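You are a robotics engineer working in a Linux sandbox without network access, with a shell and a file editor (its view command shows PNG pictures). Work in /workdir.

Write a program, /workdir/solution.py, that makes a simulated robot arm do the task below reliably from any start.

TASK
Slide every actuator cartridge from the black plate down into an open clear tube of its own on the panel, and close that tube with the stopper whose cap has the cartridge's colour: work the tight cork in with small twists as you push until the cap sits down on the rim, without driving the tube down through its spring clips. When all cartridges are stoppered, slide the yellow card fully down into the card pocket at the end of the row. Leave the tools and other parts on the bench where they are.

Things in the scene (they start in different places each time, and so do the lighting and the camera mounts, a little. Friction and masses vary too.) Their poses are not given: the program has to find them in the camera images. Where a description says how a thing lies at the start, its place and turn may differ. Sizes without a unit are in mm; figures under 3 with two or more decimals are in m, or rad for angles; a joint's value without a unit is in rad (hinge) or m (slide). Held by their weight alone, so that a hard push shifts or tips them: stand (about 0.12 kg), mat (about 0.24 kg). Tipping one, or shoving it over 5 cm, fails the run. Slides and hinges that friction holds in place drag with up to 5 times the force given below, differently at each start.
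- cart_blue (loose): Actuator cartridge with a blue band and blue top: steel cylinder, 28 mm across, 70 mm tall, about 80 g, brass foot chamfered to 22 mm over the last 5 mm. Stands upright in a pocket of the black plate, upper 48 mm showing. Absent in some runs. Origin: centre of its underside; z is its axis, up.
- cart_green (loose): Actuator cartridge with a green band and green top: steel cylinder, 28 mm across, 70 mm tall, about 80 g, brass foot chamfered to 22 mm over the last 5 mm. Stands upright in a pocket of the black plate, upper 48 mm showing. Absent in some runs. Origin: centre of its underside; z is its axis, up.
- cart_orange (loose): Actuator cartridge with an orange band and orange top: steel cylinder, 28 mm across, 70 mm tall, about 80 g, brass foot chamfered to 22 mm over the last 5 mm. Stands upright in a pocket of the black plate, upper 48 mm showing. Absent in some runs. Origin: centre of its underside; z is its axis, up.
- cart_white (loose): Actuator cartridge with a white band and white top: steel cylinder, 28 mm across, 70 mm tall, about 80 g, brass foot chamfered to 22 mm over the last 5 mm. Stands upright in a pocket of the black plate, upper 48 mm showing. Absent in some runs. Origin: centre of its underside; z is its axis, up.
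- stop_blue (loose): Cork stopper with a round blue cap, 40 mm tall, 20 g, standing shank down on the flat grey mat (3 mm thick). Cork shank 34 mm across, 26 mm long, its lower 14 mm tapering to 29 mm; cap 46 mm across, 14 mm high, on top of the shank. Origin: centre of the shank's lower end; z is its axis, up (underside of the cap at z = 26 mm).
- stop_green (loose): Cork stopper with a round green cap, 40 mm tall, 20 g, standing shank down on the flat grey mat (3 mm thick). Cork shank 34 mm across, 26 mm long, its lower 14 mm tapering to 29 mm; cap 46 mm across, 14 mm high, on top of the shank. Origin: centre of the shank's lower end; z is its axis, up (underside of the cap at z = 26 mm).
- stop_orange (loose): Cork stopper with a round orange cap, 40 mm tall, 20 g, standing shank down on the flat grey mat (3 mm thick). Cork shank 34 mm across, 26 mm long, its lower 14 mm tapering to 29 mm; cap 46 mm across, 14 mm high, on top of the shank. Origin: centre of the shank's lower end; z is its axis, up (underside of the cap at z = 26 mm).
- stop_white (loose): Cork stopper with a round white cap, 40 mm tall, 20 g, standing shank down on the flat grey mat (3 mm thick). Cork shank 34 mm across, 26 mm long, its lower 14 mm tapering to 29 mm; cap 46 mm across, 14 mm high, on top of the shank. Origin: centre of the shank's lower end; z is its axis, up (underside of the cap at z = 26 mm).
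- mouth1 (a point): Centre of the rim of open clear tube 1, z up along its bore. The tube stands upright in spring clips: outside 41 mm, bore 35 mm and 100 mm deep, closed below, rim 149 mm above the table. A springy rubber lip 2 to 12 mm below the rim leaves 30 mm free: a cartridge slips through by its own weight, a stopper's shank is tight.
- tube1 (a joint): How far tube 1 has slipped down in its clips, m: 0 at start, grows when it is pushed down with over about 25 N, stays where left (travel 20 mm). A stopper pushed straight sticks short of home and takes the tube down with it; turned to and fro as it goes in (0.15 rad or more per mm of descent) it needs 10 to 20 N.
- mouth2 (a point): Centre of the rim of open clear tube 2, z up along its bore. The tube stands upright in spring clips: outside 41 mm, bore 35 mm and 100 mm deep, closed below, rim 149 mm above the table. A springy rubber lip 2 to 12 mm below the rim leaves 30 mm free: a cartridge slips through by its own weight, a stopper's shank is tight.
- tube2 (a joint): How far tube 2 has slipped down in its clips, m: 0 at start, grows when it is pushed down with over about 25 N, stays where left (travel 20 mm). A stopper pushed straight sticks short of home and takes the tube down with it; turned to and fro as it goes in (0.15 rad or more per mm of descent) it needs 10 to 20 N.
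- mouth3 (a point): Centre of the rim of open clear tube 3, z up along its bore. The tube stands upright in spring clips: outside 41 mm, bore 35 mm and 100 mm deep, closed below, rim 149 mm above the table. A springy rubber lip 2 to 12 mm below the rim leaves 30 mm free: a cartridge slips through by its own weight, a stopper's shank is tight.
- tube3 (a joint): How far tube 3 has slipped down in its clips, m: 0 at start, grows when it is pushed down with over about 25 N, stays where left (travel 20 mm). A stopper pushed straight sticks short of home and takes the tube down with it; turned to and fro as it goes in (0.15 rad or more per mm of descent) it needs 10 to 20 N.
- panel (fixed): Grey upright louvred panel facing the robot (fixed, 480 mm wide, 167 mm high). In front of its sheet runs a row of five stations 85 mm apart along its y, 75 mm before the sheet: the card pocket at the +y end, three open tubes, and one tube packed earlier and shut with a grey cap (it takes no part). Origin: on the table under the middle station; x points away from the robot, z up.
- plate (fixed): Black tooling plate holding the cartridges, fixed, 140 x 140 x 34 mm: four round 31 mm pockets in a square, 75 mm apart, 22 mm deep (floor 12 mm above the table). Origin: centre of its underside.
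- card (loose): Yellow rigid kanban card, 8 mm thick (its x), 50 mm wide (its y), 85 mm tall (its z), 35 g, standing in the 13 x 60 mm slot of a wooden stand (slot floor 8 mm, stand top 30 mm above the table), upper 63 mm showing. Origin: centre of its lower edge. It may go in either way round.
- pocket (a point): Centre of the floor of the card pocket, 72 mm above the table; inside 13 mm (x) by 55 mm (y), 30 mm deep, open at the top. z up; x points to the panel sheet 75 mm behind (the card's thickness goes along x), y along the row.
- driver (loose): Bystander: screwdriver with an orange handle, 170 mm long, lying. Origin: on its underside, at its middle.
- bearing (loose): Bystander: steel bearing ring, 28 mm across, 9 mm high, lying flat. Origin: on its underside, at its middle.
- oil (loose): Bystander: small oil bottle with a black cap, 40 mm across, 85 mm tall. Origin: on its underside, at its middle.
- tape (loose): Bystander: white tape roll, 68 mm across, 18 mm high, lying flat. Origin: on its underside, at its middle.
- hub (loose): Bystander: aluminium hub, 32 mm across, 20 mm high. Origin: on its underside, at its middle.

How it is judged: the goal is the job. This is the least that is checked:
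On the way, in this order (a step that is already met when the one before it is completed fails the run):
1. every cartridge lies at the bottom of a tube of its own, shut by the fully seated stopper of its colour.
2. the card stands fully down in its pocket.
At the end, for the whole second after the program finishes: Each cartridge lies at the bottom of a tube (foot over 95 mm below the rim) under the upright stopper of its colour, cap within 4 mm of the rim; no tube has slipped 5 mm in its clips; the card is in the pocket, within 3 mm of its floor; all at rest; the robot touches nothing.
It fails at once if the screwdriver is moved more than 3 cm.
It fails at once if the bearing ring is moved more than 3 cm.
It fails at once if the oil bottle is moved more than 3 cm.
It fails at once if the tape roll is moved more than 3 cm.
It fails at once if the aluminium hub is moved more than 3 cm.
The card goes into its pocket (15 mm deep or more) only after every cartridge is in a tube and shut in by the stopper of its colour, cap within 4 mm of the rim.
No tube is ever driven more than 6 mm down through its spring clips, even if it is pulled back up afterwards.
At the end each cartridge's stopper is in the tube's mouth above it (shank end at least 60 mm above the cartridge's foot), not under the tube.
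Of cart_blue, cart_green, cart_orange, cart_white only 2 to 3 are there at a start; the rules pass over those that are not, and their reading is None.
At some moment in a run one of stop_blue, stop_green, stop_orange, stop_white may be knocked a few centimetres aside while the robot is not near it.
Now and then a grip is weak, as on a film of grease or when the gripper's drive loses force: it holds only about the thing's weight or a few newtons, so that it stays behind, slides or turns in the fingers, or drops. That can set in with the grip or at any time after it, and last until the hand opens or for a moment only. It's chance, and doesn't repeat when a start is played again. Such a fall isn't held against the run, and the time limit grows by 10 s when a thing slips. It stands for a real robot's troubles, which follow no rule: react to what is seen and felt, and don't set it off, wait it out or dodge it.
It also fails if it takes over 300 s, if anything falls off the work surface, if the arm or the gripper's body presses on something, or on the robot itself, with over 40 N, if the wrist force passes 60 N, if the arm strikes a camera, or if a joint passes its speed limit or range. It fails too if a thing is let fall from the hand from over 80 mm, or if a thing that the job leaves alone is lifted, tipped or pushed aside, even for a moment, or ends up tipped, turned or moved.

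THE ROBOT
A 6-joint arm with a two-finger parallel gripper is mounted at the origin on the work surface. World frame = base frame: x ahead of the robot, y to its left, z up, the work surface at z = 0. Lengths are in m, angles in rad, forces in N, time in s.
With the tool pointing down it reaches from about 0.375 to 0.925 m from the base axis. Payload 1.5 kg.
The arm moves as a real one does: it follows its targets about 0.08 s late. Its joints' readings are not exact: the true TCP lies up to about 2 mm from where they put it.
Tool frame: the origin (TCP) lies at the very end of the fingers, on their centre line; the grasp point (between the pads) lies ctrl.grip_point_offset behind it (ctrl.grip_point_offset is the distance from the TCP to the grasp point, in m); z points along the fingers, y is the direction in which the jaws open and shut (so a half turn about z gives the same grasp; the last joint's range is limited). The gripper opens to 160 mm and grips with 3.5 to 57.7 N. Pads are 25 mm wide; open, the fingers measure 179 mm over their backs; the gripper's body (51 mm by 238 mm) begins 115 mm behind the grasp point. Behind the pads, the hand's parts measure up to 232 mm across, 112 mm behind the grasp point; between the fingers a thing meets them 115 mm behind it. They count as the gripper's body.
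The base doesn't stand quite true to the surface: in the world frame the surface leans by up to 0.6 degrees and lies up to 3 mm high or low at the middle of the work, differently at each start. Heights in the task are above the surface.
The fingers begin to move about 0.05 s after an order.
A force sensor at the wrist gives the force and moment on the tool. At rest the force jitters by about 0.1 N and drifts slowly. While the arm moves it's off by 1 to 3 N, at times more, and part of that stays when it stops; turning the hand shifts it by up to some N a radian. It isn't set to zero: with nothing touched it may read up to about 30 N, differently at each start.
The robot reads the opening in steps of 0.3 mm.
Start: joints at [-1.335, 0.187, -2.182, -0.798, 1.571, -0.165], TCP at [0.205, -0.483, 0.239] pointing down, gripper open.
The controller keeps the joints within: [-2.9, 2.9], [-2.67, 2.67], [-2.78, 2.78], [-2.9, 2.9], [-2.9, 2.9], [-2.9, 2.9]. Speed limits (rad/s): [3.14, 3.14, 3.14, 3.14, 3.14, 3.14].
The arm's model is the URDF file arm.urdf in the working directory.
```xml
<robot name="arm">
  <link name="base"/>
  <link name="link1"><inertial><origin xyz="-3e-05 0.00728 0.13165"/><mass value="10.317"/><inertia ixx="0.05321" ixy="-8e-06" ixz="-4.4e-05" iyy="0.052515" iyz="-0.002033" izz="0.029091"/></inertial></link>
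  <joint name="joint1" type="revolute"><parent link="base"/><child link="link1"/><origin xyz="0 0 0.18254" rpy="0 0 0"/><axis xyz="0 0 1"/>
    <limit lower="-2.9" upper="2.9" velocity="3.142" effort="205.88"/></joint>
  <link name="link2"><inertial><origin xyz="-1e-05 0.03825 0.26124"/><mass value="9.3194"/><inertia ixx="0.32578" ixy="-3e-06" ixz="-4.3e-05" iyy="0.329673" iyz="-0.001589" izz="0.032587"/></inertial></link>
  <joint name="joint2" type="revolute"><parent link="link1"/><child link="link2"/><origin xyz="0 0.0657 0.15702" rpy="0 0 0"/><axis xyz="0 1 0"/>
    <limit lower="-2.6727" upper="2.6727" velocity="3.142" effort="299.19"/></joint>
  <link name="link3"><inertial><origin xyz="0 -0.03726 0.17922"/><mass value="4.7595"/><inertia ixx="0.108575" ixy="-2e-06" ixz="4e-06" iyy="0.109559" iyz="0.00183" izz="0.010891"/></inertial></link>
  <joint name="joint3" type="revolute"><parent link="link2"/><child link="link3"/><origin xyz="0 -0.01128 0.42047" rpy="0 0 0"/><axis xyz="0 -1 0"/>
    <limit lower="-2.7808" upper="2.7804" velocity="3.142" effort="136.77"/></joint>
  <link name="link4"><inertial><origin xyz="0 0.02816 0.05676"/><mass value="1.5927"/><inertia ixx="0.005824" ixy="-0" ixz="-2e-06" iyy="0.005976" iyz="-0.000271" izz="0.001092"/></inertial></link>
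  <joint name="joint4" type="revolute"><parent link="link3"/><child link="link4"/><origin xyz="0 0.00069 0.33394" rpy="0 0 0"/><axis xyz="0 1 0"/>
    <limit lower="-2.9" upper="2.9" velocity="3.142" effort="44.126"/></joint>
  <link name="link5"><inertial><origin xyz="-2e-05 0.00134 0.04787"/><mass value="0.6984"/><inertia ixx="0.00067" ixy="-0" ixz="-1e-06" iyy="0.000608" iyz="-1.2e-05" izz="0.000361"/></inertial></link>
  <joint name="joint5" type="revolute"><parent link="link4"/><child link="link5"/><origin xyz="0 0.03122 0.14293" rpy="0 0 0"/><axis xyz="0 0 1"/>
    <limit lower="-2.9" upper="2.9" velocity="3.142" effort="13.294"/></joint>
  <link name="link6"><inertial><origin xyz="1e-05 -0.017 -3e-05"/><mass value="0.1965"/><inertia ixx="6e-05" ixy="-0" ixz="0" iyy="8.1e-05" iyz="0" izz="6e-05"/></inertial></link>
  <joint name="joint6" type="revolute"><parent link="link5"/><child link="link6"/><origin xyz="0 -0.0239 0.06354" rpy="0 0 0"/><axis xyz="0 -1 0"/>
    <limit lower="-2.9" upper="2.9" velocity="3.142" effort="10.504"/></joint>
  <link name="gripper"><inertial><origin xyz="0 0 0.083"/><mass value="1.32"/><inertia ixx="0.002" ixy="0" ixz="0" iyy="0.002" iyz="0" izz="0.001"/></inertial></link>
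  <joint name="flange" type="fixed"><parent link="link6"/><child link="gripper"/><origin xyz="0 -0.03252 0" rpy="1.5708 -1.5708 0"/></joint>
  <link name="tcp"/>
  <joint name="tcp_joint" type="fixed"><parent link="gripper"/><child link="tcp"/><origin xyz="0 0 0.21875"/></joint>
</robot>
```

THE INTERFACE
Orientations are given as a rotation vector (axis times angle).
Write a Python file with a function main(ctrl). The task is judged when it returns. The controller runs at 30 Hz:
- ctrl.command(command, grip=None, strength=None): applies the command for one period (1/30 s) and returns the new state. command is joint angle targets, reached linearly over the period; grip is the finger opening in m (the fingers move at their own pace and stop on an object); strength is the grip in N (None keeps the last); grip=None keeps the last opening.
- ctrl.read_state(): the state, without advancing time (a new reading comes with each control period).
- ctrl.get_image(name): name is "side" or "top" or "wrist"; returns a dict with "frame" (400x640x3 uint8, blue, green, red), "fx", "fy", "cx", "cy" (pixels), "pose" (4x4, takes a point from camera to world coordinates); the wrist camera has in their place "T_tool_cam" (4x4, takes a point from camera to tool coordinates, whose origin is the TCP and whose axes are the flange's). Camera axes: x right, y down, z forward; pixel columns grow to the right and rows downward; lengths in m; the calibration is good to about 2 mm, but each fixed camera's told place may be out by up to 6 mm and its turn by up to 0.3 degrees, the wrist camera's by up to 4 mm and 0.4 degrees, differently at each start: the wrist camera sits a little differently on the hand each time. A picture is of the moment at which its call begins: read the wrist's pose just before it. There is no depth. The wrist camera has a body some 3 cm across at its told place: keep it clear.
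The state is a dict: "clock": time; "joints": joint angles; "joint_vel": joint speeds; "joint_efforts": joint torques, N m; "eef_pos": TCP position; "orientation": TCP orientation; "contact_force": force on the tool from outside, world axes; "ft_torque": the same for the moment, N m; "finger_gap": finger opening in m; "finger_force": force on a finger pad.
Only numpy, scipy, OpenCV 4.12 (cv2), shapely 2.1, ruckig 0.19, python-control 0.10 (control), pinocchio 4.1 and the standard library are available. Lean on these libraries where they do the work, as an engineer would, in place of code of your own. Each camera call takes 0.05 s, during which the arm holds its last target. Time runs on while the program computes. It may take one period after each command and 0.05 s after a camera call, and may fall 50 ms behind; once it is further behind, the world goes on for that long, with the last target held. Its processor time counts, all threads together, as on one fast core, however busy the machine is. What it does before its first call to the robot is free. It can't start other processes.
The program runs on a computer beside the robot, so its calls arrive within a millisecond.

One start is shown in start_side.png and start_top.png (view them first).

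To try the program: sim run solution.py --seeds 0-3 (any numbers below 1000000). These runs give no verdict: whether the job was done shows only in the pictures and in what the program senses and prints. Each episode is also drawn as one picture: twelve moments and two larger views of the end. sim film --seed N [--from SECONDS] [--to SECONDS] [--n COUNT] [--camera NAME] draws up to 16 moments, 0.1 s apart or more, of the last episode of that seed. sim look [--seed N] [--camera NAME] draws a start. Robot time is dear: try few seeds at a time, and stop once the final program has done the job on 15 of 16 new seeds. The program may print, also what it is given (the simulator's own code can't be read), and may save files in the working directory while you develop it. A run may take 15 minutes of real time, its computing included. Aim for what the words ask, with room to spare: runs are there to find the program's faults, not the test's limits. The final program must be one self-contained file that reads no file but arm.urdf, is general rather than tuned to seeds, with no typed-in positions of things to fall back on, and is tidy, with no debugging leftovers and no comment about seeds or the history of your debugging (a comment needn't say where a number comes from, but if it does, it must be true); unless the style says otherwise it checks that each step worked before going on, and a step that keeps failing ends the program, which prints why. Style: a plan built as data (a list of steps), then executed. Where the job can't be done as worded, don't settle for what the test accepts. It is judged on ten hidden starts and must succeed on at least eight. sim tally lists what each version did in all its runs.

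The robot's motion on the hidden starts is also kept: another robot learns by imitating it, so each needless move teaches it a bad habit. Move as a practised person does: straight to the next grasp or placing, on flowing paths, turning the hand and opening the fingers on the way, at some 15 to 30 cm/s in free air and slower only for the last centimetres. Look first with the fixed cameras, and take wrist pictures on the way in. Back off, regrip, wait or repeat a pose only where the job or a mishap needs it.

View /workdir/start_side.png

View /workdir/start_top.png

```bash
cd /workdir; ls -la; sim --help; nproc; python3 -V
```

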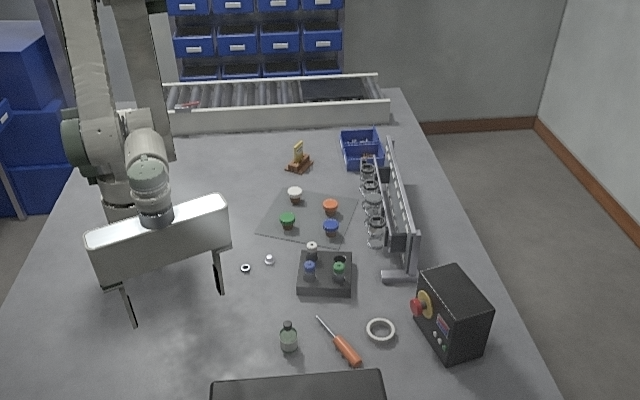

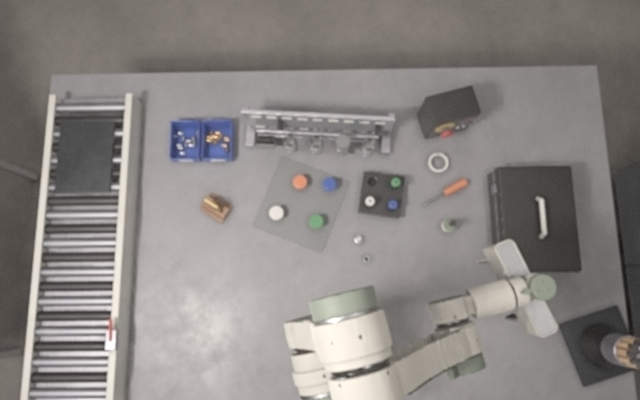

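```text
total 648
drwxr-xr-x  3 agent agent   4096 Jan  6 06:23 .
drwxr-xr-x 23 root  root    4096 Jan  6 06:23 ..
-rw-r--r--  1 agent agent   3054 Jan  1  1970 arm.urdf
drwxr-xr-x  2 agent agent   4096 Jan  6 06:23 pics
-rw-r--r--  1 agent agent 351730 Jan  1  1970 start_side.png
-rw-r--r--  1 agent agent 293967 Jan  1  1970 start_top.png
usage: sim [-h] {run,look,film,tally} ...

positional arguments:
  {run,look,film,tally}

options:
  -h, --help            show this help message and exit
4
Python 3.13.15
```

```bash
cd /workdir; for c in run look film tally; do sim $c --help; done; ls pics; cat arm.urdf | head -5
cat > probe.py <<'E'
import numpy as np, cv2, pickle, time
def main(ctrl):
    s=ctrl.read_state(); print(s, ctrl.grip_point_offset, [a for a in dir(ctrl) if a[0]!='_'])
    for n in ('side','top','wrist'):
        im=ctrl.get_image(n); print(n,{k:v for k,v in im.items() if k!='frame'})
        cv2.imwrite(f'probe_{n}.png',im['frame'])
E
sim run probe.py --seeds 0
```

```text
usage: sim run [-h] [--seeds SEEDS] [--film] program

positional arguments:
  program

options:
  -h, --help     show this help message and exit
  --seeds SEEDS
  --film
usage: sim look [-h] [--seed SEED] [--camera CAMERA]

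options:
  -h, --help       show this help message and exit
  --seed SEED
  --camera CAMERA
usage: sim film [-h] [--seed SEED] [--from START] [--to STOP] [--n N]
                [--camera CAMERA]

options:
  -h, --help       show this help message and exit
  --seed SEED
  --from START
  --to STOP
  --n N
  --camera CAMERA
usage: sim tally [-h] [program]

positional arguments:
  program

options:
  -h, --help  show this help message and exit
<robot name="arm">
  <link name="base"/>
  <link name="link1"><inertial><origin xyz="-3e-05 0.00728 0.13165"/><mass value="10.317"/><inertia ixx="0.05321" ixy="-8e-06" ixz="-4.4e-05" iyy="0.052515" iyz="-0.002033" izz="0.029091"/></inertial></link>
  <joint name="joint1" type="revolute"><parent link="base"/><child link="link1"/><origin xyz="0 0 0.18254" rpy="0 0 0"/><axis xyz="0 0 1"/>
    <limit lower="-2.9" upper="2.9" velocity="3.142" effort="205.88"/></joint>
seed 0: ran (1.45 s)
  peaks (forces smoothed over 0.04 s; joint_speed as a share of its limit): {'wrist_N': 0.03, 'joint_speed': 0.0}
  printed:
    {'clock': 0.0, 'joints': array([-1.33518026,  0.18701505, -2.18157667, -0.79183133,  1.57084658,
           -0.16520823]), 'joint_vel': array([ 0.00073526, -0.00033495, -0.00013847,  0.00021428, -0.00058735,
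           -0.00013587]), 'joint_efforts': array([-9.46384469e-02, -3.40201443e+01,  2.17735708e+01, -5.02746808e+00,
           -2.13087808e-02,  4.26034365e-03]), 'eef_pos': array([ 0.20445813, -0.48176947,  0.23726162]), 'orientation': array([-2.61578105,  1.73247944,  0.00679076]), 'contact_force': array([  4.776751  ,   9.25715294, -15.51059391]), 'ft_torque': array([ 0.29376655, -0.01761205,  0.08077127]), 'finger_force': 0.0, 'finger_gap': 0.159929} 0.0115 ['Unreachable', 'command', 'get_image', 'grip_point_offset', 'read_state']
    side {'fx': 520.0767601689063, 'fy': 520.0767601689063, 'cx': 313.6349244370967, 'cy': 198.037335453735, 'pose': array([[ 0.99769111, -0.03377451,  0.05892147,  0.42018667],
           [-0.06759094, -0.57844949,  0.81291307, -1.219125  ],
           [ 0.00662736, -0.8150187 , -0.57939676,  0.97266108],
           [ 0.        ,  0.        ,  0.        ,  1.        ]])}
    top {'fx': 500.44178551412557, 'fy': 500.44178551412557, 'cx': 317.74047049334274, 'cy': 195.141454455142, 'pose': array([[-0.00729565, -0.98281247,  0.18446253,  0.21702912],
           [-0.99996151,  0.00806942,  0.00344435, -0.02076377],
           [-0.00487366, -0.1844303 , -0.98283351,  1.65596815],
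           [ 0.        ,  0.        ,  0.        ,  1.        ]])}
    wrist {'fx': 278.5352288888765, 'fy': 278.5352288888765, 'cx': 322.7799753002381, 'cy': 197.70094595196994, 'T_tool_cam': array([[ 1.60642067e-03, -9.65071749e-01, -2.61980797e-01,
             8.40469062e-02],
           [ 9.99998687e-01,  1.60635214e-03,  2.14418374e-04,
            -8.20644109e-03],
           [ 2.13904299e-04, -2.61980798e-01,  9.65073062e-01,
            -1.98738479e-01],
           [ 0.00000000e+00,  0.00000000e+00,  0.00000000e+00,
             1.00000000e+00]])}
1 run
```

```bash
cd /workdir; for s in 1 2 3 4 5 6; do sim look --seed $s --camera top; done; sim look --seed 1;  ls pics
```

View /workdir/probe_wrist.png

```text
picture: /workdir/pics/look_1.png
picture: /workdir/pics/look_2.png
picture: /workdir/pics/look_3.png
picture: /workdir/pics/look_4.png
picture: /workdir/pics/look_5.png
picture: /workdir/pics/look_6.png
picture: /workdir/pics/look_7.png
look_1.png
look_2.png
look_3.png
look_4.png
look_5.png
look_6.png
look_7.png
```

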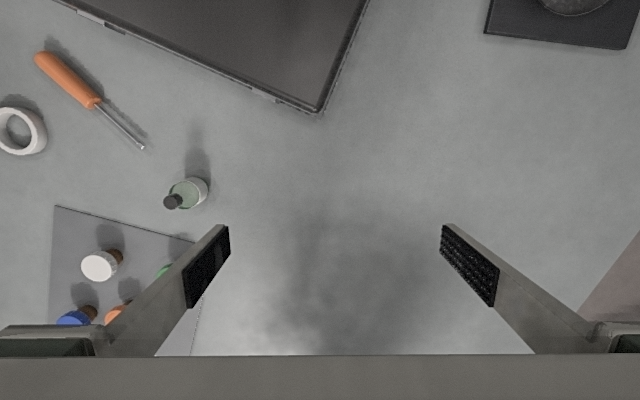

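```bash
cd /workdir; python3 -c "
import cv2,numpy as np
ims=[cv2.imread(f'pics/look_{i}.png') for i in range(1,8)]
print([i.shape for i in ims])
cv2.imwrite('m.png',np.vstack([np.hstack(ims[i:i+2]) for i in (0,2,4)]))"
```

View /workdir/m.png

```text
[(400, 640, 3), (400, 640, 3), (400, 640, 3), (400, 640, 3), (400, 640, 3), (400, 640, 3), (400, 640, 3)]
```

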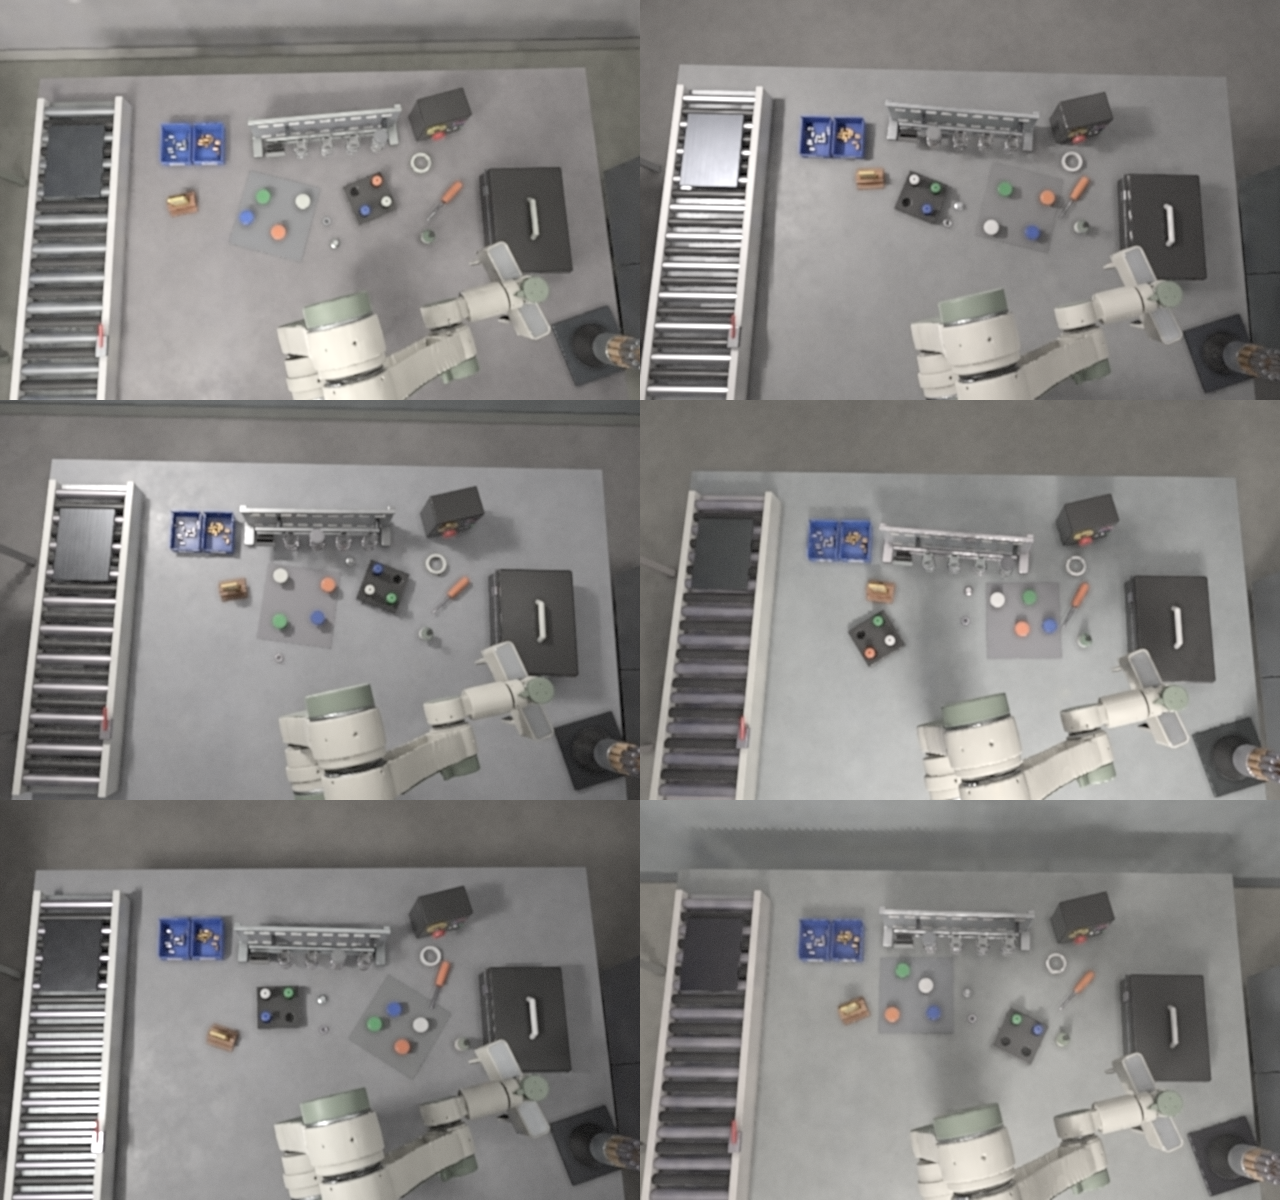

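```bash
cd /workdir; mkdir -p data; cat > probe.py <<'E'
import numpy as np, cv2, pickle, time, pinocchio as pin, os
M=pin.buildModelFromUrdf('arm.urdf'); D=M.createData(); F=M.getFrameId('tcp')
def Rd(y): return np.array([[np.cos(y),np.sin(y),0],[np.sin(y),-np.cos(y),0],[0,0,-1]])
def ik(p,q):
    T=pin.SE3(Rd(p[3]),np.array(p[:3]))
    for i in range(10):
        pin.framesForwardKinematics(M,D,q); e=pin.log6(D.oMf[F].actInv(T)).vector
        if abs(e).max()<1e-6: break
        q=q+np.linalg.solve(pin.computeFrameJacobian(M,D,q,F),e)
    return q
def main(ctrl):
    s=ctrl.read_state(); q=s['joints'].copy(); out=[]; log=[]
    def shot(n,tag):
        s=ctrl.read_state(); im=ctrl.get_image(n); out.append(dict(im,name=n,state=s,tag=tag))
    shot('top','start');shot('side','start');shot('wrist','start')
    p=np.array([*s['eef_pos'],-1.17])
    for g,grip in [((.42,-.15,.33,-.3),.08),((.55,0,.30,0),.06),((.63,-.04,.24,0),.046),((.63,.08,.20,0),.028),((.63,.16,.24,1.57),.008),((.48,.3,.2,1.0),.04),((.48,.1,.2,.3),.07),((.48,-.12,.2,0),.07)]:
        g=np.array(g); n=int(30*max(np.linalg.norm(g[:3]-p[:3])/.2,abs(g[3]-p[3])/1.0,.8))
        for i in range(1,n+1):
            u=i/n; u=u**3*(10-15*u+6*u*u); q=ik(p+(g-p)*u,q); log.append((p+(g-p)*u,ctrl.command(q,grip=grip)))
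            if i==n//2: shot('wrist','mid')
        for i in range(8): log.append((g,ctrl.command(q)))
        p=g; shot('wrist','end')
    k=len(os.listdir('data')); pickle.dump((out,log),open(f'data/p{int(abs(out[0]["fx"])*1000)}.pkl','wb')); print(int(abs(out[0]["fx"])*1000))
E
sim run probe.py --seeds 1-4; ls data
```

```text
seed 1: ran (13.62 s)
  peaks (forces smoothed over 0.04 s; joint_speed as a share of its limit): {'wrist_N': 7.9, 'joint_speed': 0.54}
  printed:
    500441
seed 2: ran (13.62 s)
  peaks (forces smoothed over 0.04 s; joint_speed as a share of its limit): {'wrist_N': 7.92, 'joint_speed': 0.54}
  printed:
    500441
seed 3: ran (13.62 s)
  peaks (forces smoothed over 0.04 s; joint_speed as a share of its limit): {'wrist_N': 7.9, 'joint_speed': 0.54}
  printed:
    500441
seed 4: ran (13.62 s)
  peaks (forces smoothed over 0.04 s; joint_speed as a share of its limit): {'wrist_N': 7.88, 'joint_speed': 0.54}
  printed:
    500441
seed 1 drawn, picture: /workdir/pics/film_5_1.png
seed 2 drawn, picture: /workdir/pics/film_5_2.png
seed 3 drawn, picture: /workdir/pics/film_5_3.png
seed 4 drawn, picture: /workdir/pics/film_5_4.png
4 run
p500441.pkl
```

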